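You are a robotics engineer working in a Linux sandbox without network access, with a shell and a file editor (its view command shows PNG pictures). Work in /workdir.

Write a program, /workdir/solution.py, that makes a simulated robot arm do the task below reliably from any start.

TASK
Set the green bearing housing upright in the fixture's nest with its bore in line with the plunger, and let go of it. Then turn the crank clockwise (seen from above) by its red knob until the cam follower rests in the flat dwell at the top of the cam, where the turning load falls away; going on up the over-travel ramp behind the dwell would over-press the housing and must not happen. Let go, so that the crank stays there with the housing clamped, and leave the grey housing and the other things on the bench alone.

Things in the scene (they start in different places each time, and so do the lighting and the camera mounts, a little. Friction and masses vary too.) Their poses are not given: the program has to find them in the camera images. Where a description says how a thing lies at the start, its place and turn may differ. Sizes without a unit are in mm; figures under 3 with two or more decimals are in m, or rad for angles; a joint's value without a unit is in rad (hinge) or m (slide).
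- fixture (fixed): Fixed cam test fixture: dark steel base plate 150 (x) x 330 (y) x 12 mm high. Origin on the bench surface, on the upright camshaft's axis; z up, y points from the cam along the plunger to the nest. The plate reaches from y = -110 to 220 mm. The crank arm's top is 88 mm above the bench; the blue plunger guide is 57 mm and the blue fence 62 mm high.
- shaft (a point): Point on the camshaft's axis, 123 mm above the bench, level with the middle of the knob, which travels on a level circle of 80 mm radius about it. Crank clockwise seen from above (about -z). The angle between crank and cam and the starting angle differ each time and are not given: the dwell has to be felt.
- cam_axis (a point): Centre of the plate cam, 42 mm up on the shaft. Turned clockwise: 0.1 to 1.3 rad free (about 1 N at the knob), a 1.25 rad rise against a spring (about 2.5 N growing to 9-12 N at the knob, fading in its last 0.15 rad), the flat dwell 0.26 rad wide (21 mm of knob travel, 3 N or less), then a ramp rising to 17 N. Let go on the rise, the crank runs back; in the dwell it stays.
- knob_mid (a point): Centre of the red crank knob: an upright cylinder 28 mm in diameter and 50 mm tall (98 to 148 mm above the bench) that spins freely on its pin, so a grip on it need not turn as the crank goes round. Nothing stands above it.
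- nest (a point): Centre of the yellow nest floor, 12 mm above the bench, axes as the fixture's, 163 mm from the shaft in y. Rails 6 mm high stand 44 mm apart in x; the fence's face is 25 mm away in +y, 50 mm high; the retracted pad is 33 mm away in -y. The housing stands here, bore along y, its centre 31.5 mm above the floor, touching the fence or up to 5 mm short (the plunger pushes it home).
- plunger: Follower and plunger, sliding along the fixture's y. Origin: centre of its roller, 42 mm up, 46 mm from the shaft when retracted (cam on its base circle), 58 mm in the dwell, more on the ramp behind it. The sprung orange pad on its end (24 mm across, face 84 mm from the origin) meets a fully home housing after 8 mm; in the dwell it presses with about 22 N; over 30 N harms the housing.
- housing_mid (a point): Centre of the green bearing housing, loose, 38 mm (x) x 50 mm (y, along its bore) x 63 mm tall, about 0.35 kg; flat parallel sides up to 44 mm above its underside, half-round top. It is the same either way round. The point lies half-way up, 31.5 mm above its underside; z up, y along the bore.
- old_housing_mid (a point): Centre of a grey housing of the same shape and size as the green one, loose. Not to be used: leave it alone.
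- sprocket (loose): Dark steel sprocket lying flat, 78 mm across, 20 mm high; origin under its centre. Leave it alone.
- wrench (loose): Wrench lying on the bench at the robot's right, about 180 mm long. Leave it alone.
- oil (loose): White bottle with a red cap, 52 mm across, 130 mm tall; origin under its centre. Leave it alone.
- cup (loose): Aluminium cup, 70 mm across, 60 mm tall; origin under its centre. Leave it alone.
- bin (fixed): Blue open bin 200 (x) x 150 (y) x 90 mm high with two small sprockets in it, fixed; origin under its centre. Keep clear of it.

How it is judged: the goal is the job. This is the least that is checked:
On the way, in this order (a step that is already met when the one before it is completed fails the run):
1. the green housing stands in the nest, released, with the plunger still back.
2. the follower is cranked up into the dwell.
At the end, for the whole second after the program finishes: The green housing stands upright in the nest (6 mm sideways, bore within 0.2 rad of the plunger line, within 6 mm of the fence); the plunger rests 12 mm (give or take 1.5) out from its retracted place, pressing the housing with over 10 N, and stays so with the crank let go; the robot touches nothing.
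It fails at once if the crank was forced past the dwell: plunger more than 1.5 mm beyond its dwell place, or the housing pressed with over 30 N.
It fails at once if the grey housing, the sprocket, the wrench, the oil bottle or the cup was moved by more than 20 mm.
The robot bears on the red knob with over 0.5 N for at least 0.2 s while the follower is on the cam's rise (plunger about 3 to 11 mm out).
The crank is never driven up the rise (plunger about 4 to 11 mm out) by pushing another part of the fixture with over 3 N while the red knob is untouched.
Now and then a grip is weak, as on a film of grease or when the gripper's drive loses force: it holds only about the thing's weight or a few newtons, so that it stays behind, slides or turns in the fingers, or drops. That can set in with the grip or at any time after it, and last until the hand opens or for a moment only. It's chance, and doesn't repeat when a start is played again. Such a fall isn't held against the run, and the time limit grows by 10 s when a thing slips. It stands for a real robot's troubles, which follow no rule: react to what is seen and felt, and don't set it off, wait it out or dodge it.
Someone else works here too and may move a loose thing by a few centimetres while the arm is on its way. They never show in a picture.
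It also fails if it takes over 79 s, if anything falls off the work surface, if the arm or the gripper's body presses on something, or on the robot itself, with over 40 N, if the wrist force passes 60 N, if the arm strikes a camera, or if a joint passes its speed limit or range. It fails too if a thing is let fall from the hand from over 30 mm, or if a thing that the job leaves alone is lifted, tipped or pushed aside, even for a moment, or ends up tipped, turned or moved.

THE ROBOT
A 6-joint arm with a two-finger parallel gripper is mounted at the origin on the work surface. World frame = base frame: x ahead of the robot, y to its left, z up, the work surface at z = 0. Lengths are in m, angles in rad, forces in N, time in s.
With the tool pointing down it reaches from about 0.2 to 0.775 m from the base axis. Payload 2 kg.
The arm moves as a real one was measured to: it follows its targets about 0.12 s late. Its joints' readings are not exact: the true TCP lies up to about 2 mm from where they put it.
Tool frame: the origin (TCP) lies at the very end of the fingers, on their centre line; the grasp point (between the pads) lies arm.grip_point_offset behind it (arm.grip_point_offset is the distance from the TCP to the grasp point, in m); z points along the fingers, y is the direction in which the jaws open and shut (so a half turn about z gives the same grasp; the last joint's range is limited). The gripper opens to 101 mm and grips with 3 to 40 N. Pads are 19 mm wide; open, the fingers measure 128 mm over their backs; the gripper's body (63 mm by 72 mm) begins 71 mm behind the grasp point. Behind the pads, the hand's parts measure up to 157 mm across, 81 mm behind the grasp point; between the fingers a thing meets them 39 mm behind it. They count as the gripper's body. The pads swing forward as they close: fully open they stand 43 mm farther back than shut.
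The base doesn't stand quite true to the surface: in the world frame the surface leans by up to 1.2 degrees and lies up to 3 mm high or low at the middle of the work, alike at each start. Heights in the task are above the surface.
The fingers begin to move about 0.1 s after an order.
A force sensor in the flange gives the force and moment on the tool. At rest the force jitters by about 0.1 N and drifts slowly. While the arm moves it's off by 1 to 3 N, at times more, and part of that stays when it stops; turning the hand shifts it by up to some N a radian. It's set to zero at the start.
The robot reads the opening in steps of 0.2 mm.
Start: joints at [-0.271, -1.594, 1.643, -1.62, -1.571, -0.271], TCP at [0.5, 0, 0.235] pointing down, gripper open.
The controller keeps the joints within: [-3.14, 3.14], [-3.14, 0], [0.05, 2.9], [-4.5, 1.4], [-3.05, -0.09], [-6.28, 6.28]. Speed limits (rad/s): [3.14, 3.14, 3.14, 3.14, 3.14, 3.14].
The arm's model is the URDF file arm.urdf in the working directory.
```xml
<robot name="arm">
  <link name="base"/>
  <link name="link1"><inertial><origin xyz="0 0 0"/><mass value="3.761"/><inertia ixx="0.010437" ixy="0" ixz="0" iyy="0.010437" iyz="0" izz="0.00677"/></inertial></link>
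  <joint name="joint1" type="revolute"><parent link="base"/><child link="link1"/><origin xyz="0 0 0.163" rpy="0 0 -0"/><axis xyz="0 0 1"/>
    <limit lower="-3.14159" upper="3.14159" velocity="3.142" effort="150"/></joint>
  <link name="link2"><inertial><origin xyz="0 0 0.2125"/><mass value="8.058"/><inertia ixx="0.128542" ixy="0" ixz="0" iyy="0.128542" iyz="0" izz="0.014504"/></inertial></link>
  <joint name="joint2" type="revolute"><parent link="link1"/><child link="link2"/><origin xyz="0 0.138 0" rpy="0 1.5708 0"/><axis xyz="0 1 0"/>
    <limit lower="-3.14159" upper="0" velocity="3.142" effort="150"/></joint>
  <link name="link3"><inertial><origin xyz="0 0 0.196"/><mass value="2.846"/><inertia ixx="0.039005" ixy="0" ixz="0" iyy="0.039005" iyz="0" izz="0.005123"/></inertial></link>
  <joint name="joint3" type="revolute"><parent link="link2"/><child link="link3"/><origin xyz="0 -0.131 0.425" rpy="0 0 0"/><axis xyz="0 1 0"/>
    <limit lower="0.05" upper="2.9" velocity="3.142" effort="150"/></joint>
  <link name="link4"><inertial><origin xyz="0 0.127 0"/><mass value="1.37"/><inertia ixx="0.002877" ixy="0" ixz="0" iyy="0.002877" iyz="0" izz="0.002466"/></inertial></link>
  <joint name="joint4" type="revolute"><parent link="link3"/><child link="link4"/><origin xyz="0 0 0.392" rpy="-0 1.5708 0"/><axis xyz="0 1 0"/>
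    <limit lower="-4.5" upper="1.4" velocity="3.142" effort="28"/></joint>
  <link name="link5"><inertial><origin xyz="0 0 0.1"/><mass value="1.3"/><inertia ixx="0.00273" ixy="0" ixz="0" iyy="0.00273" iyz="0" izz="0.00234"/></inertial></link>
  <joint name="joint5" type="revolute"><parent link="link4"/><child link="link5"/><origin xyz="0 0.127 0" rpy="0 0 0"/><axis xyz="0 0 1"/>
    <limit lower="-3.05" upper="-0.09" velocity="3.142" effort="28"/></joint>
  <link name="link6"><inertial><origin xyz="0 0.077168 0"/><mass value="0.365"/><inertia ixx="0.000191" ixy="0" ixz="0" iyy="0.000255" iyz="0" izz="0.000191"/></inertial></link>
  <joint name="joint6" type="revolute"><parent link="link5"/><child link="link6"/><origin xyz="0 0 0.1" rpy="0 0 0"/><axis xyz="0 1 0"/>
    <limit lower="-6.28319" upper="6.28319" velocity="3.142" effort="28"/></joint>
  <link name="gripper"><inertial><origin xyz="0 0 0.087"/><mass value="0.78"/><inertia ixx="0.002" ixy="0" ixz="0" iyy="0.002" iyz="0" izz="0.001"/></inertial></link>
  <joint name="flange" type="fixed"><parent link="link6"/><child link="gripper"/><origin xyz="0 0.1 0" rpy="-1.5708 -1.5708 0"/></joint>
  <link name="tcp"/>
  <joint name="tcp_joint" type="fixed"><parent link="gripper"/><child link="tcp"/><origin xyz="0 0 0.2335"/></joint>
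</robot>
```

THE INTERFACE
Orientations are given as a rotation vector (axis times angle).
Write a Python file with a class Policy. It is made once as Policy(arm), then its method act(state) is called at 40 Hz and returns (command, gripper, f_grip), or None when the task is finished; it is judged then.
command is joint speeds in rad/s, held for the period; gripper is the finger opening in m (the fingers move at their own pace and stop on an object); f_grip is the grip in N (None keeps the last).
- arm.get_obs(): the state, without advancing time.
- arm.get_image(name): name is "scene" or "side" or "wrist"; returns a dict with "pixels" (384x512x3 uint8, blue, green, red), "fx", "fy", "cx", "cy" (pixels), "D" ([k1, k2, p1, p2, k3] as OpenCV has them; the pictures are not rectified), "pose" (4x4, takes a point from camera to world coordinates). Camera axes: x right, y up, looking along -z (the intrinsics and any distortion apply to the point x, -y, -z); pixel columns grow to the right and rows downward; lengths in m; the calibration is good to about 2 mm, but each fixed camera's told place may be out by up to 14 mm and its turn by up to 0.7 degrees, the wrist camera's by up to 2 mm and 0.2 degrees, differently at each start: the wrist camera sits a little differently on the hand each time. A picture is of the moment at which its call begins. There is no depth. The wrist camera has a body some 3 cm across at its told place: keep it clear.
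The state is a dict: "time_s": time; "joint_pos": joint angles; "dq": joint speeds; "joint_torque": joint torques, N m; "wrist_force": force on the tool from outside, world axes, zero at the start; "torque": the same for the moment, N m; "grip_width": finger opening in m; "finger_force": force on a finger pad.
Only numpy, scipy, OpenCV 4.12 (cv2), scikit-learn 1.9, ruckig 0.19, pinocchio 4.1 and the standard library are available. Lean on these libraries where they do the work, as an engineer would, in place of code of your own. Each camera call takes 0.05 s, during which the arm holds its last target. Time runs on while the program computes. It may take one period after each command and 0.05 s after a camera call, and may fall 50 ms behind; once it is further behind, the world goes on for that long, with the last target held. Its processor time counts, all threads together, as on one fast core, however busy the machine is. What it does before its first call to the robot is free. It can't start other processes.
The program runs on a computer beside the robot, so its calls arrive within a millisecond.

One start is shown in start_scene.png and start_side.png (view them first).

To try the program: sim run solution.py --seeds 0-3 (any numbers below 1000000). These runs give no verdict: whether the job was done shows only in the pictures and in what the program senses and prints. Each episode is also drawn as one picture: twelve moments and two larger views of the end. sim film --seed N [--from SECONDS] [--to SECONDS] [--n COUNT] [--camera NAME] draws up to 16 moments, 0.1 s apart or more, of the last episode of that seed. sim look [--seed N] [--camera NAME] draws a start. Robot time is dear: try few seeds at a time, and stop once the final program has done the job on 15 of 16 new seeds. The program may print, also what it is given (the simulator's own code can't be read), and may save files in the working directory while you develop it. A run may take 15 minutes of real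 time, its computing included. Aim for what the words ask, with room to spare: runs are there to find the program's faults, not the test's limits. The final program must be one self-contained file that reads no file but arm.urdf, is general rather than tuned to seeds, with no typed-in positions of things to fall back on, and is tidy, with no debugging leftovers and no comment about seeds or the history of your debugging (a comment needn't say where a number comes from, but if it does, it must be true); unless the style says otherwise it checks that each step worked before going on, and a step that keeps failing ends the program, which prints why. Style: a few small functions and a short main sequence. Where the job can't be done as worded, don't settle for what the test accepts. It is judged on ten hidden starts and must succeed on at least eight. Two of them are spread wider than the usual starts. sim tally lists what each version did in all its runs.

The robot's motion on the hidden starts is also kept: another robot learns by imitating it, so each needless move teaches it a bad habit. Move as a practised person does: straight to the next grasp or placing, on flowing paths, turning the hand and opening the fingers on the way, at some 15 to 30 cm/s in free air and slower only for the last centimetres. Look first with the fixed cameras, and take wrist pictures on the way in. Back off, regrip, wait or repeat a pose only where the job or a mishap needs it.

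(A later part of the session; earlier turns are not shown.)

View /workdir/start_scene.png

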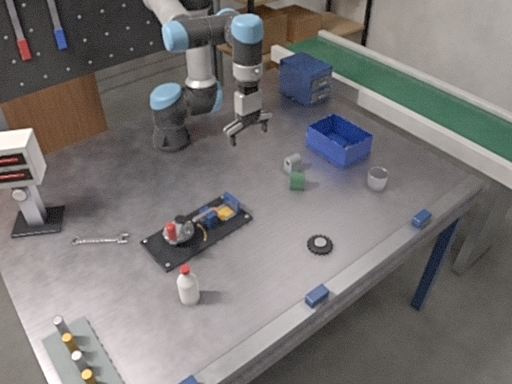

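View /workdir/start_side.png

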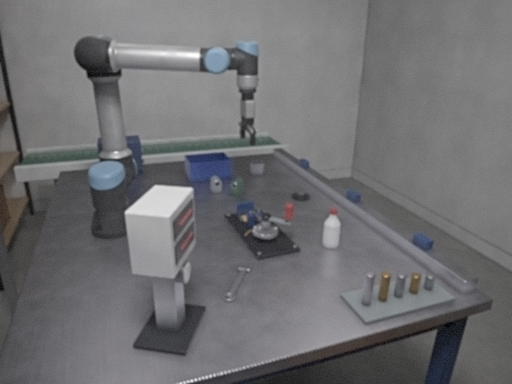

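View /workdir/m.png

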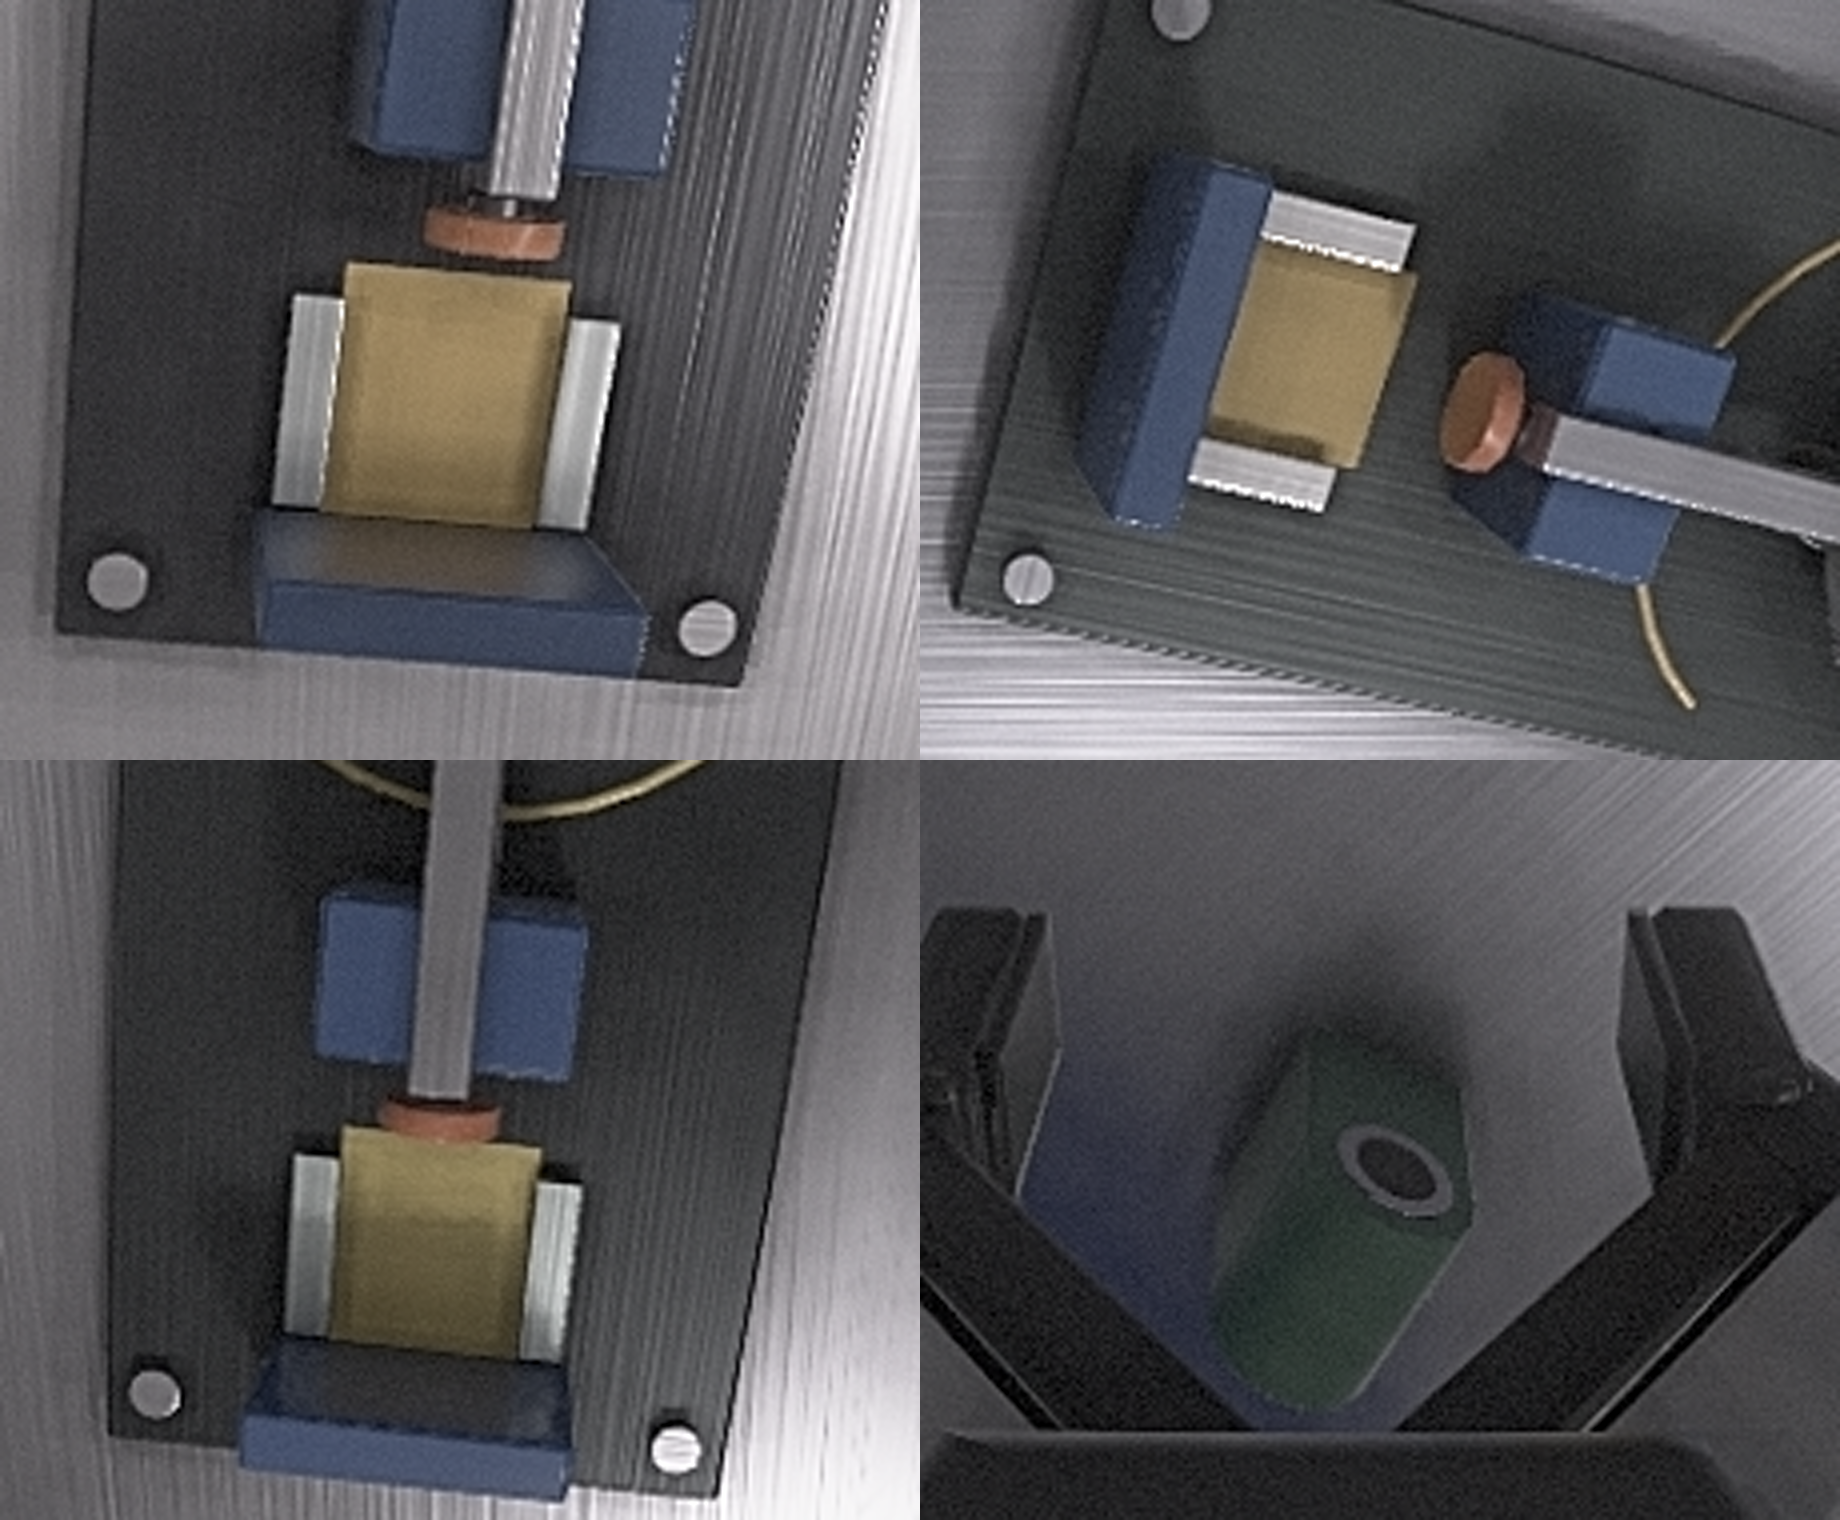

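```bash
cd /workdir; cat > vis.py <<'E'
import cv2
import numpy as np
from scipy.optimize import least_squares
from scipy.spatial.transform import Rotation
cv2.setNumThreads(1)
MM=1e-3
NEST=np.array([0,163,12])*MM

def frame(p):
    T=np.eye(4); T[:3,:3]=Rotation.from_euler('ZYX',p[3:6]).as_matrix(); T[:3,3]=p[:3]; return T
def apply(T,P): return P@T[:3,:3].T+T[:3,3]

class View:
    def __init__(s,im):
        s.pose=im['pose']@np.diag([1,-1,-1,1]); s.inv=np.linalg.inv(s.pose); s.eye=s.pose[:3,3]
        s.f=np.array([im['fx'],im['fy']]); s.c=np.array([im['cx'],im['cy']]); s.D=np.array(im['D'],float)
        s.K=np.array([[s.f[0],0,s.c[0]],[0,s.f[1],s.c[1]],[0,0,1]])
        px=cv2.GaussianBlur(im['pixels'].astype(np.float32),(0,0),.8)
        b,g,r=cv2.split(cv2.log(px+12))
        b=b-np.median((b-g)[::6,::6]); r=r-np.median((r-g)[::6,::6])
        s.light=cv2.max(cv2.max(*cv2.split(px)[:2]),px[...,2])
        s.red=r-np.maximum(g,b); s.green=g-np.maximum(r,b); s.blue=b-np.maximum(r,g); s.yellow=np.minimum(r,g)-b
        s.px=im['pixels']
    def project(s,P):
        C=apply(s.inv,P); xy=C[...,:2]/np.maximum(C[...,2:],1e-3)
        r2=np.minimum((xy**2).sum(-1,keepdims=True),1.5)
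        return xy*(1+s.D[0]*r2+s.D[1]*r2**2)*s.f+s.c
    def ray(s,uv):
        xy=cv2.undistortPoints(np.array(uv,float).reshape(-1,1,2),s.K,s.D)[:,0]
        return np.c_[xy,np.ones(len(xy))]@s.pose[:3,:3].T
    def at_height(s,uv,z):
        d=s.ray(uv); return s.eye+d*((z-s.eye[2])/d[:,2:])
def sample(img,uv):
    m=uv.reshape(-1,uv.shape[-2],2).astype(np.float32)
    return cv2.remap(img,m,None,cv2.INTER_LINEAR,borderValue=np.nan).reshape(uv.shape[:-1])
E
cat > cal.py <<'E'
from vis import *
import pickle
np.set_printoptions(precision=2,suppress=True,linewidth=160)
# rectified top views of the fixture at z=12
rows=[]
for k,i in ((6,6),(5,6),(4,7),(2,7),(1,3),(4,3)):
    o=pickle.load(open(f'data/probe_{k:02d}.pkl','rb'))
    v=View(o[i]); m=(v.yellow>.25).astype(np.uint8)
    n,l,st,c=cv2.connectedComponentsWithStats(m); j=1+st[1:,4].argmax()
    P=v.at_height(np.argwhere(l==j)[:,::-1],.012); (cx,cy),wh,a=cv2.minAreaRect((P[:,:2]*1000).astype(np.float32))
    a=np.radians((a+45)%90-45); print(cx,cy,wh,a)
    X,Y=np.meshgrid(np.arange(-100,100,1/3),np.arange(80,-200,-1/3))
    W=apply(frame([cx*MM,cy*MM,.012,a,0,0]),np.dstack([X,Y,0*X])*MM)
    im=cv2.remap(v.px,v.project(W).astype(np.float32),None,cv2.INTER_CUBIC)
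    for g in range(0,840,30):
        im[g,::4]=(0,0,255)
        if g<600: im[::4,g]=(0,0,255)
    rows.append(im)
cv2.imwrite('m.png',np.vstack([np.hstack(rows[:3]),np.hstack(rows[3:])]))
E
python3 cal.py
```

View /workdir/m.png

```text
499.6018371582031 95.45516204833984 (50.941715240478516, 43.707855224609375) -0.05920806314491414
606.7625122070312 93.31610107421875 (51.21483612060547, 44.26371383666992) -0.20238200019255506
574.8020629882812 -25.990455627441406 (50.564674377441406, 46.798004150390625) -0.10366354543133435
494.8741455078125 13.217967987060547 (41.671077728271484, 44.243865966796875) 0.18310001482059524
677.3350830078125 86.98648071289062 (48.47026443481445, 43.30520248413086) -0.2541858097167764
574.74365234375 -26.09845542907715 (47.1900520324707, 43.83203887939453) -0.10867827776395356
```

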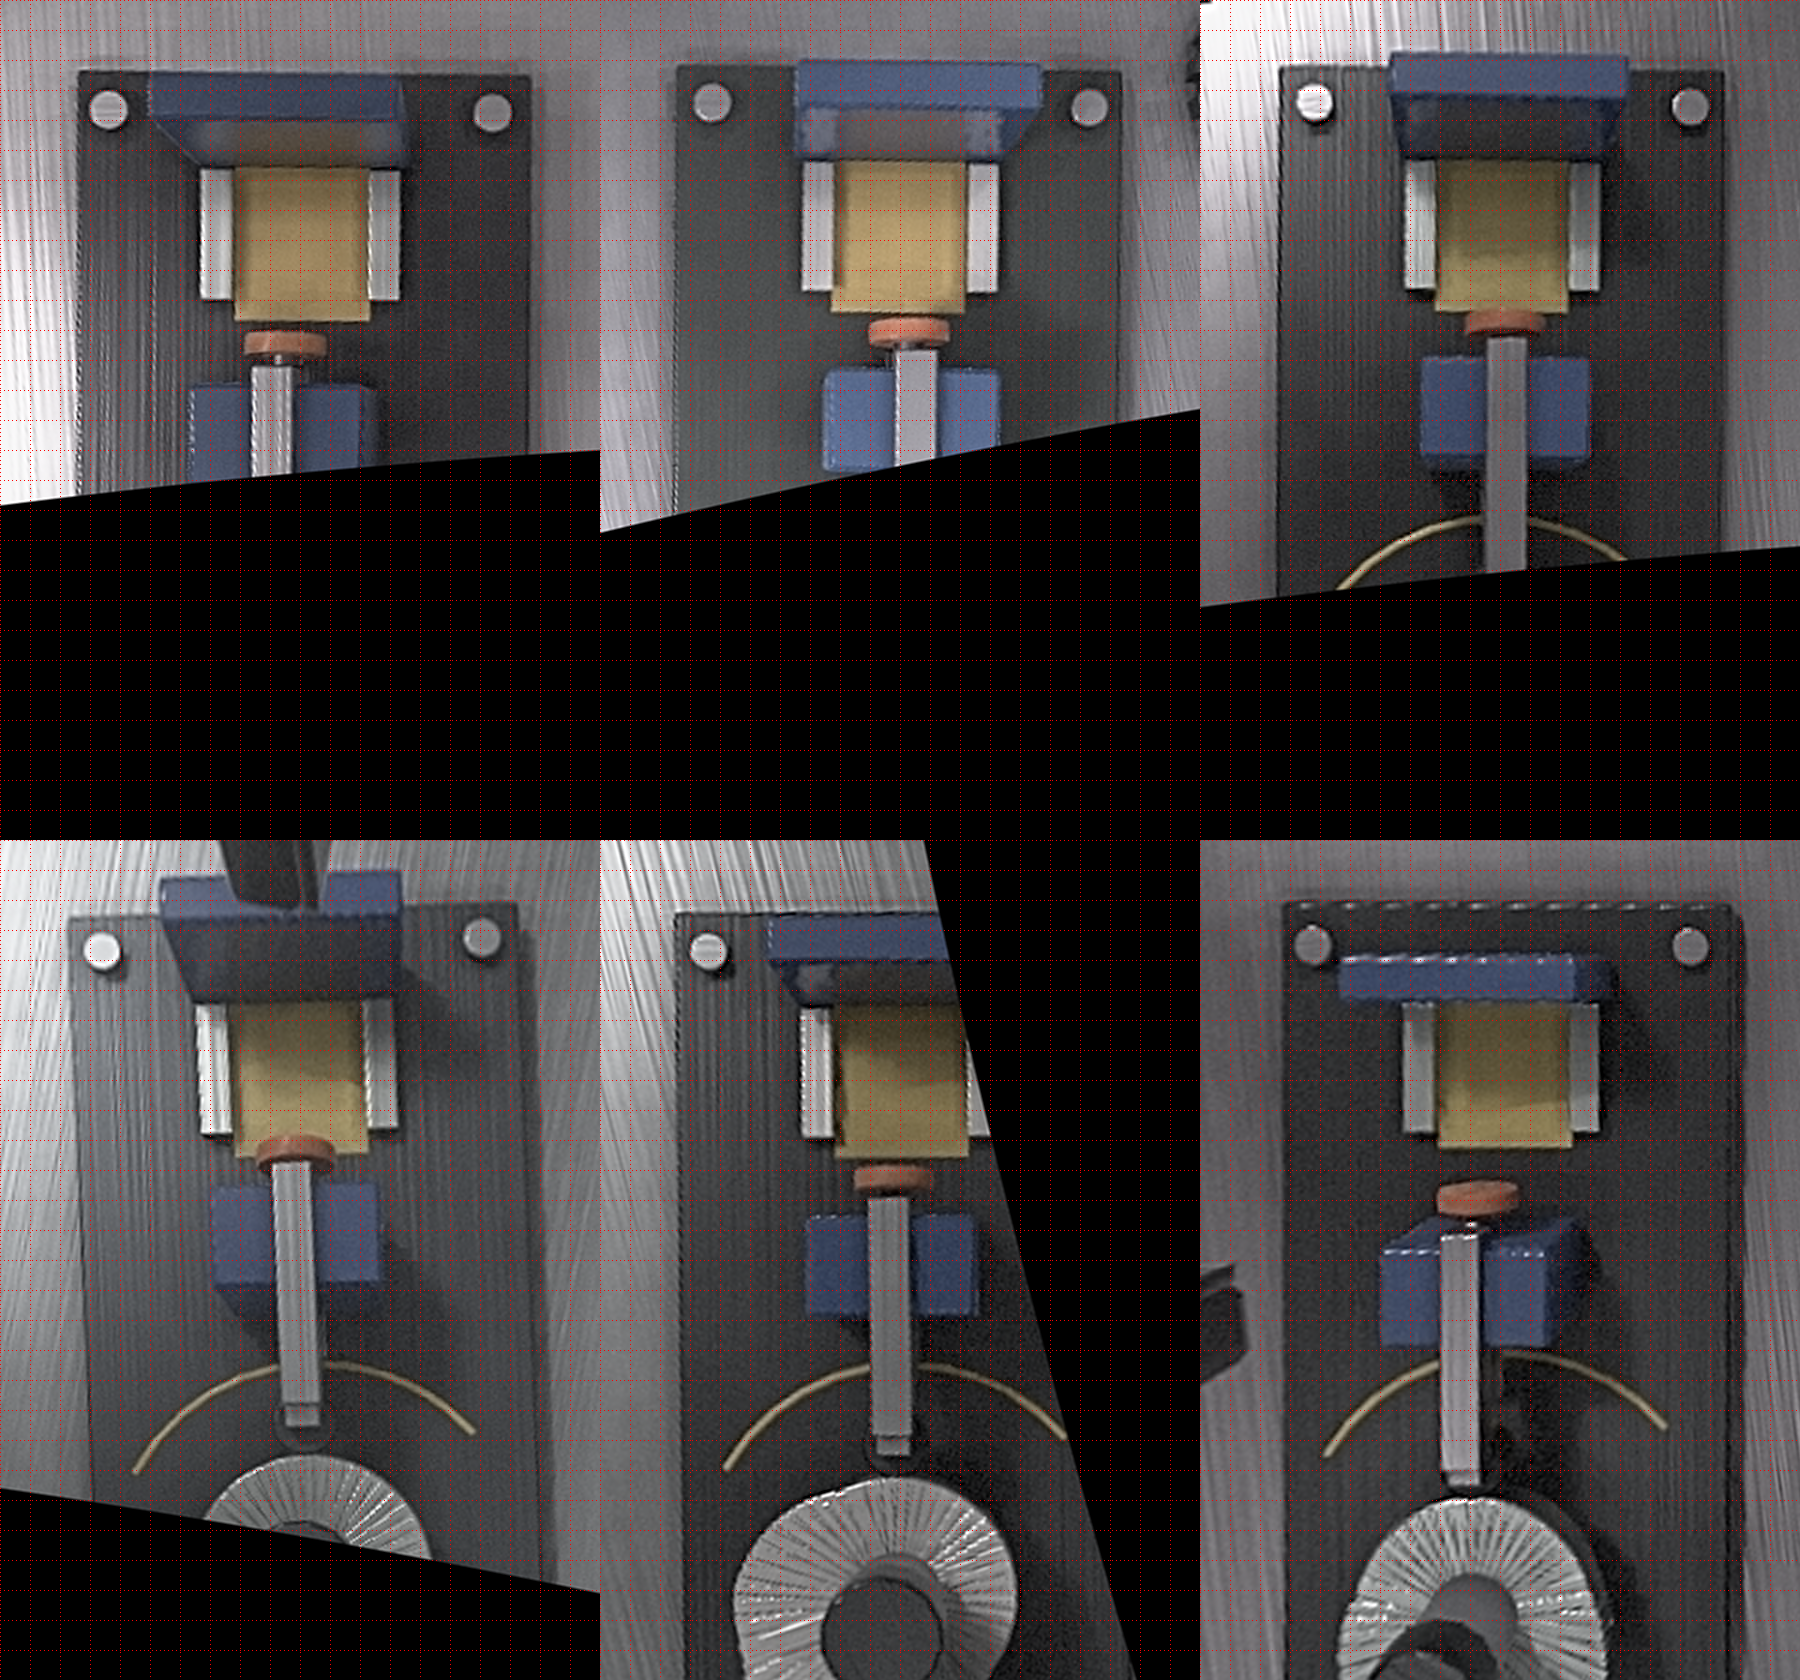

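```bash
cd /workdir; cat >> vis.py <<'E'

def grid(*axes): return np.stack(np.meshgrid(*axes,indexing='ij'),-1).reshape(-1,len(axes))
def place(poses,P):
    """Model points at each of many level poses (x,y,yaw)."""
    c,s=np.cos(poses[:,2:]),np.sin(poses[:,2:])
    return np.stack([poses[:,:1]+c*P[:,0]-s*P[:,1],poses[:,1:2]+s*P[:,0]+c*P[:,1],0*c+P[:,2]],-1)

# fixture model about the nest centre, z from the bench
def line(a,b,out,n): return np.c_[np.linspace(a,b,n),np.tile(out,(n,1))]
def edges():
    a=np.linspace(0,2*np.pi,12,endpoint=False); ring=np.c_[np.cos(a),np.sin(a),0*a]
    E=[line((-70,57,12),(70,57,12),(0,1,0),14),line((-18,-25,12.4),(18,-25,12.4),(0,-1,0),8)]
    for s in(-1,1):
        E+=[line((75*s,-265,12),(75*s,52,12),(s,0,0),40),line((32*s,-16,18),(32*s,20,18),(s,0,0),8),
            line((25*s,-19,18),(29*s,-19,18),(0,-1,0),2),
            np.c_[(63*s,45,15)+6*ring,ring],np.c_[(63*s,-261,15)+6*ring,ring],
            line((24*s,-74,57),(24*s,-52,57),(s,0,0),5),line((10*s,-49,57),(21*s,-49,57),(0,1,0),3),line((10*s,-77,57),(21*s,-77,57),(0,-1,0),3),
            line((6*s,-100,57),(6*s,-46,57),(s,0,0),8),
            ]
    ids=np.concatenate([[i]*len(e) for i,e in enumerate(E)]); E=np.vstack(E)
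    return E[:,:3]*MM,E[:,3:],ids
EP,EN,EID=edges()
PLATE=np.isin(EID,[0,2,11])
BOXES=np.array([[(-35,25,0),(35,37,62)],[(-24,-77,0),(24,-49,56)],[(-12,-40,30),(12,-33,54)]])*MM
def hidden(P,eye):
    d=eye-P; t=(BOXES[:,:,None]+np.array([-1,1])[:,None,None]*[2*MM,2*MM,0]-P)/np.where(abs(d)<1e-9,1e-9,d)
    near,far=t.min(1).max(-1),t.max(1).min(-1)
    return ((near<far)&(far>0)).any(0)

def match(v,pose,reach):
    T=frame(pose); eye=apply(np.linalg.inv(T),v.eye)
    facing=((eye-EP)*EN).sum(1)>0.02
    P=EP.copy(); P[PLATE&facing,2]=0
    uv=v.project(apply(T,P)); tan=v.project(apply(T,P+MM*np.cross(EN,[0,0,1])))-uv
    n=tan[:,::-1]*[1,-1]/np.linalg.norm(tan,axis=1,keepdims=True)
    n*=np.sign(((v.project(apply(T,P+MM*EN))-uv)*n).sum(1))[:,None]
    steps=np.arange(-reach-1,reach+1.1,.5)
    prof=sample(v.light,uv[:,None]+steps[:,None]*n[:,None])
    g=(prof[:,4:]-prof[:,:-4])*np.where(PLATE,1,-1)[:,None]
    g=np.nan_to_num(g/(prof.mean(1,keepdims=True)+10))
    k=np.clip(g.argmax(1),1,g.shape[1]-2); i=np.arange(len(k)); a,b,c=g[i,k-1],g[i,k],g[i,k+1]
    off=steps[k+2]+.25*(a-c)/np.minimum(a-2*b+c,-1e-6)
    ok=(b>.12)&(b>=a)&(b>=c)&~hidden(P,eye)&(~facing|PLATE)&~((uv[:,1]>195)&(abs(uv[:,0]-256)<40+(uv[:,1]-100)))
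    return P[ok],(uv+off[:,None]*n)[ok],n[ok],EID[ok]
def fit(views,pose,prior,sig,reaches=(6,3,2)):
    for reach in reaches:
        M=[match(v,pose,reach) for v in views]
        def res(p):
            T=frame(p); return np.concatenate([((v.project(apply(T,P))-uv)*n).sum(1) for v,(P,uv,n,_) in zip(views,M)]+[(p-prior)/sig])
        pose=least_squares(res,pose,loss='cauchy',f_scale=reach/4,x_scale=[.001]*3+[.01]*3,max_nfev=8).x
    return pose,M,res(pose)[:-6]
def search(v,poses):
    P=EP[PLATE][::3]; N=EN[PLATE][::3]
    S=lambda img,Q:sample(img,v.project(place(poses,np.array(Q,float))))
    L=np.log(v.light+10)
    sc=np.nan_to_num(np.clip(S(L,P+N*.012)-S(L,P-N*.004),-.3,.3)).mean(1)
    sc+=np.nan_to_num(np.clip(S(v.yellow,grid([-17,17],[-20,0,15],[12])*MM),0,.3)).mean(1)
    sc+=np.nan_to_num(np.clip(S(v.blue,np.r_[grid([-28,0,28],[31],[60]),grid([-16,16],[-70,-56],[57])]*MM),0,.2)).mean(1)
    return poses[sc.argmax()],sc.max()
E
cat > cal.py <<'E'
from vis import *
import pickle,time
np.set_printoptions(precision=2,suppress=True,linewidth=160)
U=np.array([1e3]*3+[57.3]*3); R={}; ims=[]
for k in range(8):
    o=pickle.load(open(f'data/probe_{k:02d}.pkl','rb'))
    t=time.process_time(); V=[View(i) for i in o]; t1=time.process_time()
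    G=grid(np.arange(.3,.8,.008),np.arange(-.25,.3,.008),[.012])
    y=np.nan_to_num(sample(cv2.GaussianBlur(V[0].yellow,(0,0),2),V[0].project(G)[None])[0]); c=G[y.argmax()]
    p,s=search(V[0],grid(c[0]+np.arange(-8,9,4)*MM,c[1]+np.arange(-8,9,4)*MM,np.arange(-3.14,3.14,.05)))
    t2=time.process_time()
    print(k,p*[1e3,1e3,57.3],s,y.max(),(t1-t)/8,t2-t1)
    v=max(V[3:],key=lambda v:(v.yellow[:195]>.25).sum()+1e4*(v is V[7]and (v.yellow[:195]>.25).sum()>500))
    p,s=search(v,p+grid(np.arange(-36,37,6)*MM,np.arange(-36,37,6)*MM,np.arange(-.09,.1,.03)))
    p,s=search(v,p+grid(np.arange(-4,5,2)*MM,np.arange(-4,5,2)*MM,np.arange(-.02,.021,.01)))
    p=np.array([p[0],p[1],0,p[2],0,0]); print('  ',p*U,s,time.process_time()-t2); sig=np.array([.05,.05,.005,.3,.02,.02])
    p,_,_=fit([v],p,p,sig)
    p,M,r=fit(V[2:],p,p,sig); T=frame(p); print('  all',p*U,len(r),np.median(abs(r)),'normal',T[:3,2]*1e3)
    ids=np.concatenate([m[3] for m in M])
    for i in set(ids): R.setdefault(i,[]).extend(r[ids==i])
    for v in V[2:]:
        q,M,r=fit([v],p,p,sig)
        if len(r)>30: print('     ',(q-p)*U,len(r),np.median(abs(r)).round(2))
    v=V[7 if k%2 else 6]; im=cv2.resize(v.px,None,fx=2,fy=2)
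    for u in v.project(apply(T,EP)): cv2.circle(im,tuple((u*2+.5).round().astype(int)),1,(0,0,255),-1)
    ims.append(im[:460,100:800])
for i in sorted(R): print(i,EP[EID==i].mean(0)*1e3,EN[EID==i].mean(0),len(R[i]),np.percentile(R[i],[25,50,75]))
cv2.imwrite('m.png',np.vstack([np.hstack(ims[:3]),np.hstack(ims[3:6])]))
E
python3 cal.py
```

View /workdir/m.png

```text
0 [560.    54.     3.44] 0.6672729 0.47834152 0.006130774125000016 0.032429870999999943
   [558.    64.     0.     1.72   0.     0.  ] 0.5147415 0.012994152999999953
  all [557.9   63.5    2.16   2.23   0.69   0.09] 387 0.3610168527969076 normal [ 12.12  -1.18 999.93]
      [-0.29 -3.04  9.55  0.64  1.5  -2.39] 91 0.36
      [-0.88  0.79 -2.12 -0.23 -0.69  0.91] 102 0.18
      [-1.84 -0.65 -2.83  0.07 -0.91  0.48] 82 0.17
      [ 0.08  0.12 -0.59  0.01 -0.01  0.18] 72 0.11
      [-1.38 -4.   11.41  0.02  2.27  1.2 ] 72 0.21
1 [660.    98.   -10.89] 0.3227649 0.1003618 0.006447001625000004 0.02872319099999987
   [680.    92.     0.   -13.75   0.     0.  ] 0.61065483 0.013615211999999932
  all [677.63  86.54   2.14 -13.62   0.22  -0.53] 289 0.5623043727543837 normal [  5.85   8.07 999.95]
      [ 0.91  4.56  0.57 -0.18  0.06 -0.16] 36 0.12
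      [-0.6   0.66 -3.79 -0.27  0.5   1.08] 110 0.18
      [-1.03 -0.75 -2.94 -0.24  0.82  0.17] 56 0.16
      [ 1.66  0.51 -2.4  -0.65  1.01 -0.04] 59 0.25
      [ 0.55  1.24  1.85 -0.06  0.77 -0.34] 54 0.28
2 [496.   14.   14.9] 0.36810982 0.22321229 0.00549053825000001 0.029882546000000065
   [496.    14.     0.    12.03   0.     0.  ] 0.6418692 0.014714143999999818
  all [497.65  12.12  11.61  12.77  -1.49  -0.38] 227 0.5290441402376993 normal [-26.88   0.66 999.64]
      [-1.18 -0.1   1.67  1.73 -0.13 -2.47] 99 0.23
      [ 3.51  0.52 -0.4  -0.28  0.    0.43] 52 0.36
      [ 9.67 10.77 16.66  0.67 -3.52  0.02] 35 0.17
      [ 1.82 -0.47  3.77 -0.38 -0.23 -0.04] 34 0.22
      [ 0.52 -2.8   0.71  0.08  0.23  0.85] 76 0.28
3 [656.    62.   -10.89] 0.68207556 0.44259244 0.005294692374999965 0.03239466600000007
   [664.    50.     0.    -8.02   0.     0.  ] 0.47032294 0.014849765000000126
  all [663.23  47.28   0.13 -11.92   1.14   0.59] 332 0.35903687162921194 normal [ 17.37 -14.1  999.75]
      [ 0.34  2.17  0.99  0.    0.11 -0.24] 46 0.08
      [-0.24 -0.21 -0.86 -0.06 -0.57  0.24] 127 0.23
      [ -6.53  -8.75 -21.19  -0.05   1.37  -0.09] 47 0.18
      [ 0.88  1.87 -1.85 -0.09  0.34 -0.25] 58 0.13
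      [ 0.84  2.1  -0.49  0.07  0.42  0.01] 77 0.12
4 [568.   -30.    -5.16] 0.6577101 0.4521594 0.005339124625000025 0.03461429399999982
   [574.   -26.     0.    -6.88   0.     0.  ] 0.66946155 0.016948097000000217
  all [575.64 -24.28  -2.09  -6.22   0.5    0.67] 352 0.4529737981472919 normal [  7.33 -12.56 999.89]
      [ 1.6   0.09  3.19 -0.12 -0.32 -0.3 ] 99 0.18
      [ 5.96  1.47 12.   -0.11 -1.56 -0.22] 100 0.32
      [ 3.71  3.15  8.91 -0.06 -0.03  0.04] 41 0.2
      [-0.3  -1.21  0.97  0.03 -0.18 -1.6 ] 109 0.25
5 [588.   102.   -10.89] 0.6514167 0.4583387 0.005194581625000028 0.035046299999999864
   [608.    98.     0.   -12.03   0.     0.  ] 0.6359762 0.016707489999999936
  all [605.79  94.42  -0.36 -11.99  -0.19   0.12] 441 0.40313046659760865 normal [ -3.7   -1.39 999.99]
      [-0.63  0.49 -4.73 -0.1   1.38  0.35] 86 0.24
      [-0.38 -0.01 -0.82 -0.06 -0.04  0.29] 122 0.2
      [-0.41  0.28 -0.08  0.07  0.02  0.39] 95 0.24
      [ 0.37 -0.29 -0.6  -0.27  1.21 -0.67] 82 0.26
      [ 1.37  0.38 -0.83 -0.24  0.61  0.29] 52 0.13
6 [496.    98.    -2.29] 0.5832274 0.37001744 0.004985647624999978 0.034614026999999936
   [496.    90.     0.    -2.87   0.     0.  ] 0.4501299 0.017094396000000067
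  all [501.09  93.21   3.8   -3.67  -0.47   0.75] 408 0.41800427457015843 normal [ -9.07 -12.56 999.88]
      [-0.41 -0.39 -2.24 -0.01  0.28 -0.18] 138 0.2
      [-0.02 -1.03  0.12 -0.73 -0.18  1.94] 61 0.17
      [-0.7  -0.29 -0.31 -0.13 -0.46  0.04] 64 0.13
      [-0.6   0.32 -0.05  0.05 -0.1  -0.28] 51 0.26
      [-0.04 -0.96 -0.45  0.17  0.21 -0.59] 72 0.28
      [ 0.89  0.44 -0.54 -0.11  0.08 -0.28] 48 0.18
7 [500.   -34.    -5.16] 0.63068277 0.39376044 0.005396072625000026 0.03532612699999982
   [516.   -46.     0.    -8.02   0.     0.  ] 0.6380446 0.01640711699999997
  all [512.66 -49.     4.35  -7.9    3.34  -0.74] 239 0.4206943249748432 normal [ 59.51   4.84 998.22]
      [ 0.55 -0.19  0.17 -0.14 -1.2  -0.78] 110 0.27
      [-0.49  0.54 -2.15 -0.7   0.05  4.19] 66 0.21
      [-1.27 -2.46 -5.84  0.19 -2.74  0.19] 35 0.13
      [ 1.08 -4.24  6.5   0.46  0.53 -2.28] 76 0.47
0 [ 0. 57. 12.] [0. 1. 0.] 319 [-0.34  0.11  0.43]
1 [ -0.  -25.   12.4] [ 0. -1.  0.] 90 [-0.01  0.12  0.49]
2 [ -75.  -106.5   12. ] [-1.  0.  0.] 783 [-0.39  0.06  0.41]
3 [-32.   2.  18.] [-1.  0.  0.] 161 [-0.36 -0.02  0.35]
4 [-27. -19.  18.] [ 0. -1.  0.] 21 [0.27 0.5  0.7 ]
5 [-63.  45.  15.] [-0.  0.  0.] 90 [-0.41  0.63  1.31]
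6 [ -63. -261.   15.] [-0.  0.  0.] 30 [0.05 0.84 1.27]
7 [-24. -63.  57.] [-1.  0.  0.] 81 [-0.7  -0.17  0.34]
8 [-15.5 -49.   57. ] [0. 1. 0.] 36 [-1.05 -0.06  0.55]
9 [-15.5 -77.   57. ] [ 0. -1.  0.] 39 [-0.67  0.01  0.46]
10 [ -6. -73.  57.] [-1.  0.  0.] 146 [-0.72 -0.02  0.48]
11 [  75.  -106.5   12. ] [1. 0. 0.] 567 [-0.23  0.09  0.46]
12 [32.  2. 18.] [1. 0. 0.] 69 [-0.44  0.08  0.32]
13 [ 27. -19.  18.] [ 0. -1.  0.] 19 [0.36 0.68 0.92]
14 [63. 45. 15.] [-0.  0.  0.] 64 [-0.5   0.13  0.74]
15 [  63. -261.   15.] [-0.  0.  0.] 15 [-0.1   0.28  0.98]
16 [ 24. -63.  57.] [1. 0. 0.] 31 [-1.34 -0.61 -0.2 ]
17 [ 15.5 -49.   57. ] [0. 1. 0.] 33 [-0.76 -0.17  0.48]
18 [ 15.5 -77.   57. ] [ 0. -1.  0.] 30 [-0.87 -0.64  0.21]
19 [  6. -73.  57.] [1. 0. 0.] 51 [-1.17 -0.74 -0.05]
```

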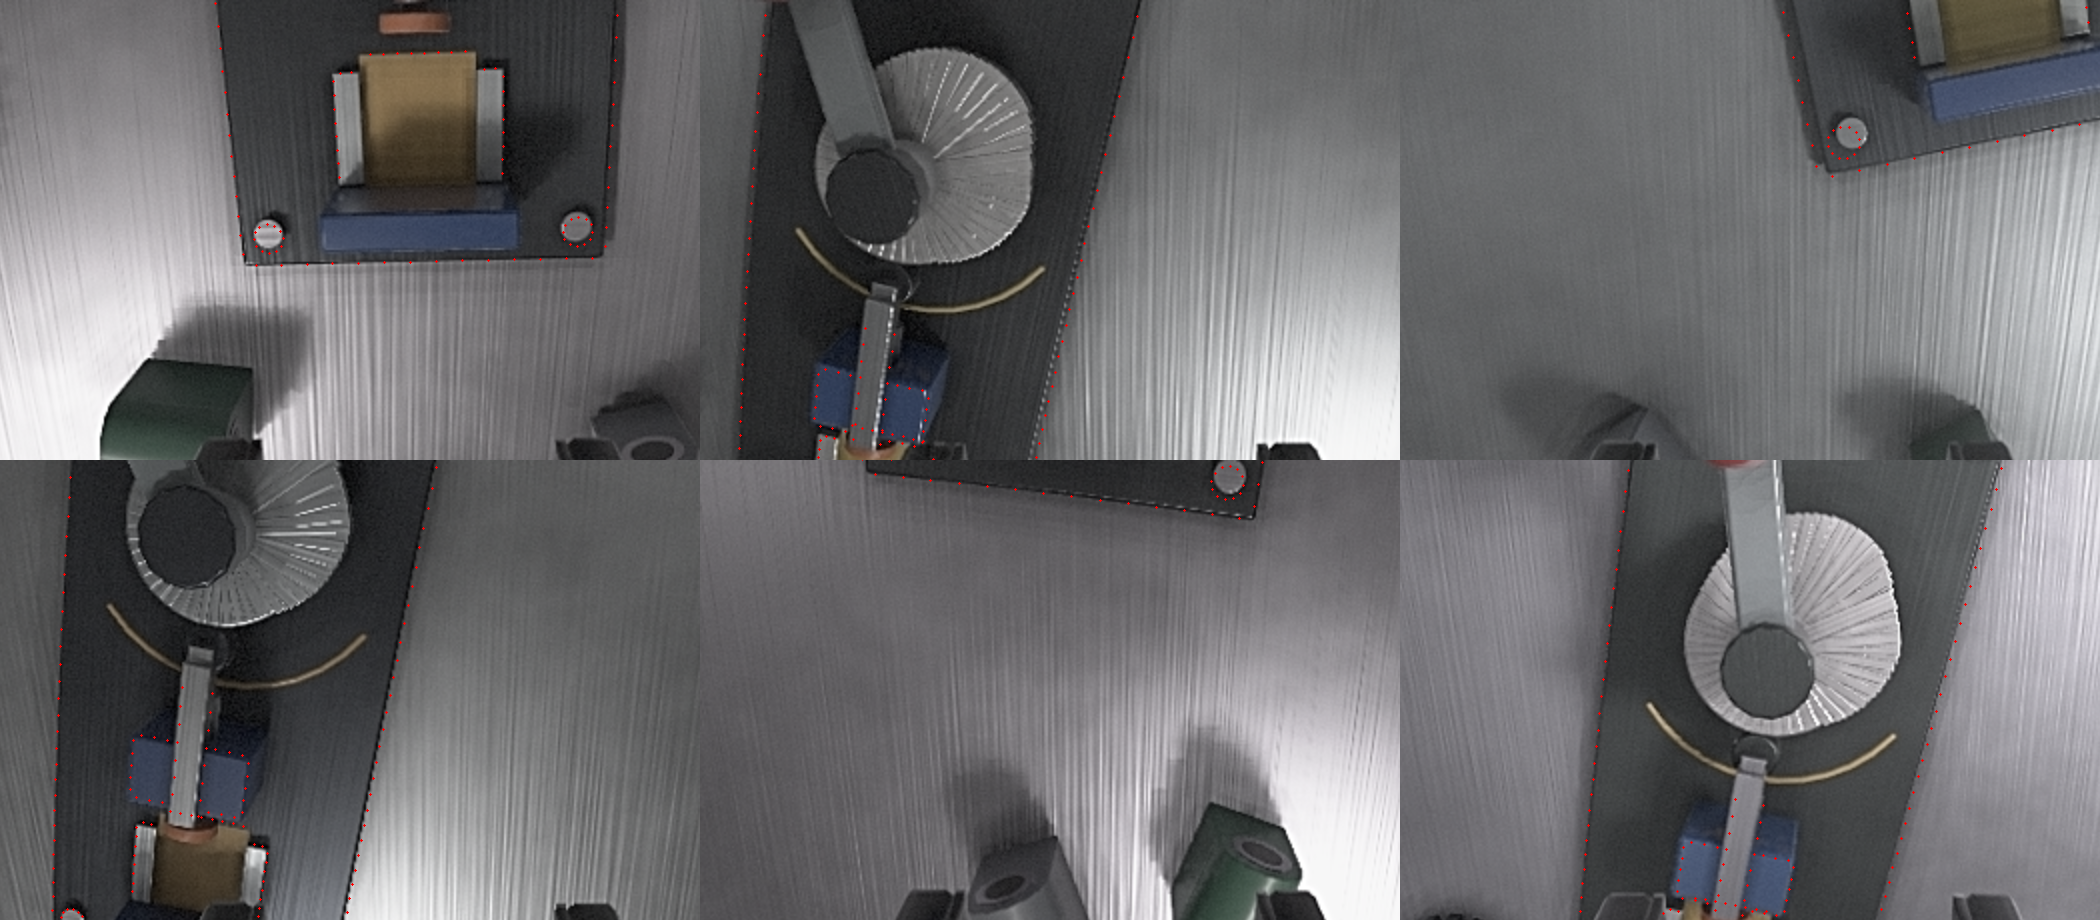

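```bash
cd /workdir; cat > cal2.py <<'E'
from vis import *
import vis,pickle
from scipy.sparse import lil_matrix
np.set_printoptions(precision=2,suppress=True,linewidth=160)
U=np.array([1e3]*3+[57.3]*3)
D=dict(floor=-25,rail=32,rend=-19.5,bx=63,by=45,br=6.3,bz=15,by2=-261,gx=24,g1=-49,g0=-77,bar=6,barz=57,a0=70.5,a1=73.5,az=13,fx=35,fy=37)
def edges(d):
    globals().update(d)
    a=np.linspace(0,2*np.pi,12,endpoint=False); ring=np.c_[np.cos(a),np.sin(a),0*a]
    E=[line((-18,floor,12.2),(18,floor,12.2),(0,-1,0),8),line((-20,25,12.2),(20,25,12.2),(0,1,0),8)]
    for s in(-1,1):
        a=s*np.linspace(.25,.8,8); arc=np.c_[np.sin(a),np.cos(a),0*a]
        E+=[line((rail*s,-16,18),(rail*s,20,18),(s,0,0),8),
            line((25*s,rend,18),(29*s,rend,18),(0,-1,0),2),
            np.c_[(bx*s,by,bz)+br*ring,ring],np.c_[(bx*s,by2,bz)+br*ring,ring],
            line((gx*s,-74,57),(gx*s,-52,57),(s,0,0),5),line((10*s,g1,57),(21*s,g1,57),(0,1,0),3),line((10*s,g0,57),(21*s,g0,57),(0,-1,0),3),
            line((bar*s,-105,barz),(bar*s,-80,barz),(s,0,0),6),np.c_[(0,-163,az)+a1*arc,arc],np.c_[(0,-163,az)+a0*arc,-arc],
            line((fx*s,27,62),(fx*s,35,62),(s,0,0),3)]
    ids=np.concatenate([[i]*len(e) for i,e in enumerate(E)]); E=np.vstack(E)
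    return E[:,:3]*MM,E[:,3:],ids
def setm(d):
    vis.EP,vis.EN,ids=edges(d); vis.EID=np.arange(len(ids)); vis.PLATE=np.zeros(len(ids),bool); return ids
def match(v,pose,reach,cam):
    EP,EN=vis.EP,vis.EN
    T=cam@frame(pose); eye=apply(np.linalg.inv(T),v.eye)
    facing=(((eye-EP)*EN).sum(1)>0.02)&(EP[:,2]>.017)
    P=EP
    uv=v.project(apply(T,P)); tan=v.project(apply(T,P+MM*np.cross(EN,[0,0,1])))-uv
    n=tan[:,::-1]*[1,-1]/np.linalg.norm(tan,axis=1,keepdims=True)
    n*=np.sign(((v.project(apply(T,P+MM*EN))-uv)*n).sum(1))[:,None]
    steps=np.arange(-reach-1,reach+1.1,.5)
    prof=sample(v.light,uv[:,None]+steps[:,None]*n[:,None])
    g=-(prof[:,4:]-prof[:,:-4]); g=np.nan_to_num(g/(prof.mean(1,keepdims=True)+10))
    k=np.clip(g.argmax(1),1,g.shape[1]-2); i=np.arange(len(k)); a,b,c=g[i,k-1],g[i,k],g[i,k+1]
    off=steps[k+2]+.25*(a-c)/np.minimum(a-2*b+c,-1e-6)
    ok=(b>.15)&(b>=a)&(b>=c)&~hidden(P-MM*3*EN*(np.abs(P[:,1:2]-.025)<1e-6),eye)&(~facing)&~((uv[:,1]>195)&(abs(uv[:,0]-256)<40+(uv[:,1]-100)))
    return i[ok],(uv+off[:,None]*n)[ok],n[ok]
init=[[557.9,63.5,2.2],[677.6,86.5,-13.8],[496,13,12.5],[663.2,47.3,-11.9],[575.6,-24.3,-6.2],[605.8,94.4,-12],[501,93.2,-3.7],[514,-47,-7.9]]
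O=[pickle.load(open(f'data/probe_{k:02d}.pkl','rb'))[2:] for k in range(8)]
V=[[View(i) for i in o] for o in O]; TCP=[[i['tcp'] for i in o] for o in O]
x=np.r_[list(D.values()),np.concatenate([[a,b,0,c,0,0,0,0,0,0,0,0] for a,b,c in init])]; nd=len(D); x0=x.copy()
sig=np.r_[[2]*nd,np.tile([50,50,3,20,.7,.7,1.2,1.2,1.2,.12,.12,.12],8)]
def camT(k,j,e): return V[k][j].pose@frame(e/U)@V[k][j].inv
for reach in (6,4,3,2,2):
    setm(dict(zip(D,x[:nd]))); X=x[nd:].reshape(8,12)
    M=[[match(v,X[k,:6]/U,reach,camT(k,j,X[k,6:])) for j,v in enumerate(V[k])] for k in range(8)]
    def res(x):
        P=edges(dict(zip(D,x[:nd])))[0]; X=x[nd:].reshape(8,12); r=[]
        for k in range(8):
            T=frame(X[k,:6]/U)
            for j,(i,uv,n) in enumerate(M[k]): r.append(((V[k][j].project(apply(camT(k,j,X[k,6:])@T,P[i]))-uv)*n).sum(1))
        r=np.concatenate(r); s=reach/5
        return np.r_[np.sign(r)*s*np.sqrt(np.log1p((r/s)**2)),(x-x0)/sig*.5]
    x=least_squares(res,x,max_nfev=10).x
    r=res(x)[:-len(x)]; print(len(r),np.median(abs(r)))
print({k:round(float(v),2) for k,v in zip(D,x[:nd])}); X=x[nd:].reshape(8,12)
for r_ in X: print(r_,frame(r_[:6]/U)[:3,2]*1e3)
ids=setm(dict(zip(D,x[:nd])))[np.concatenate([m[0] for mm in M for m in mm])]
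for i in sorted(set(ids)): print(i,(ids==i).sum(),np.percentile(r[ids==i],[10,50,90]))
E
time python3 cal2.py
```

```text
2503 0.20871675620107852
2596 0.1571802648580016
2606 0.14835954102749438
2582 0.14282199370673326
2582 0.14145964135902417
{'floor': -24.9, 'rail': 32.0, 'rend': -18.59, 'bx': 62.13, 'by': 42.44, 'br': 5.9, 'bz': 16.77, 'by2': -258.28, 'gx': 24.49, 'g1': -48.11, 'g0': -77.2, 'bar': 5.83, 'barz': 60.13, 'a0': 67.55, 'a1': 70.29, 'az': 12.35, 'fx': 34.36, 'fy': 37.0}
[557.92  63.3    1.18   2.46   0.71   0.72   0.06  -0.08  -0.25   0.24  -0.12  -0.09] [ 12.92 -12.03 999.84]
[678.75  86.09   0.35 -13.81   0.74   0.52   0.3    1.16   0.47   0.1   -0.13  -0.07] [ 10.35 -11.98 999.87]
[492.7   11.37   0.77  12.9    0.33   0.82  -1.47   0.53   0.11   0.17  -0.05  -0.12] [  8.74 -12.7  999.88]
[664.54  47.67  -0.91 -11.65   0.67   0.41   0.21   1.46   0.84   0.24  -0.02  -0.04] [ 10.04  -9.34 999.91]
[575.66 -23.52  -1.28  -6.11   0.88   0.57   1.07  -0.68  -0.09   0.26  -0.13   0.02] [ 14.19 -11.56 999.83]
[605.84  94.1   -0.71 -11.94   0.66   0.63  -0.19   0.48   0.35   0.13  -0.07  -0.01] [  9.07 -13.14 999.87]
[501.02  92.66   2.78  -3.55   0.66   0.7    0.08   0.46  -0.28   0.17  -0.02  -0.03] [ 10.67 -12.97 999.86]
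[514.08 -50.23   0.48  -7.79   0.89   0.52  -0.39   0.81   0.29   0.11  -0.07  -0.01] [ 14.11 -11.02 999.84]
0 176 [-0.15 -0.    0.23]
1 93 [-0.32  0.01  0.48]
2 180 [-0.23  0.02  0.26]
3 24 [-0.27 -0.03  0.24]
4 327 [-0.27  0.01  0.28]
5 141 [-0.26  0.03  0.3 ]
6 86 [-0.46 -0.02  0.36]
7 41 [-0.52  0.03  0.54]
8 42 [-0.47  0.3   0.54]
9 109 [-0.33  0.04  0.36]
10 155 [-0.26 -0.02  0.18]
11 153 [-0.16  0.04  0.26]
12 60 [-0.55  0.    0.45]
13 81 [-0.26 -0.03  0.17]
14 20 [-0.22  0.01  0.28]
15 284 [-0.29  0.01  0.25]
16 82 [-0.35 -0.11  0.1 ]
17 48 [-0.52  0.05  0.48]
18 42 [-0.5  -0.    0.52]
19 41 [-0.52 -0.18  0.32]
20 49 [-0.32 -0.1   0.25]
21 163 [-0.16  0.    0.23]
22 166 [-0.26 -0.06  0.16]
23 19 [-0.51  0.02  0.49]

real	0m20.558s
user	0m36.249s
sys	0m0.375s
```

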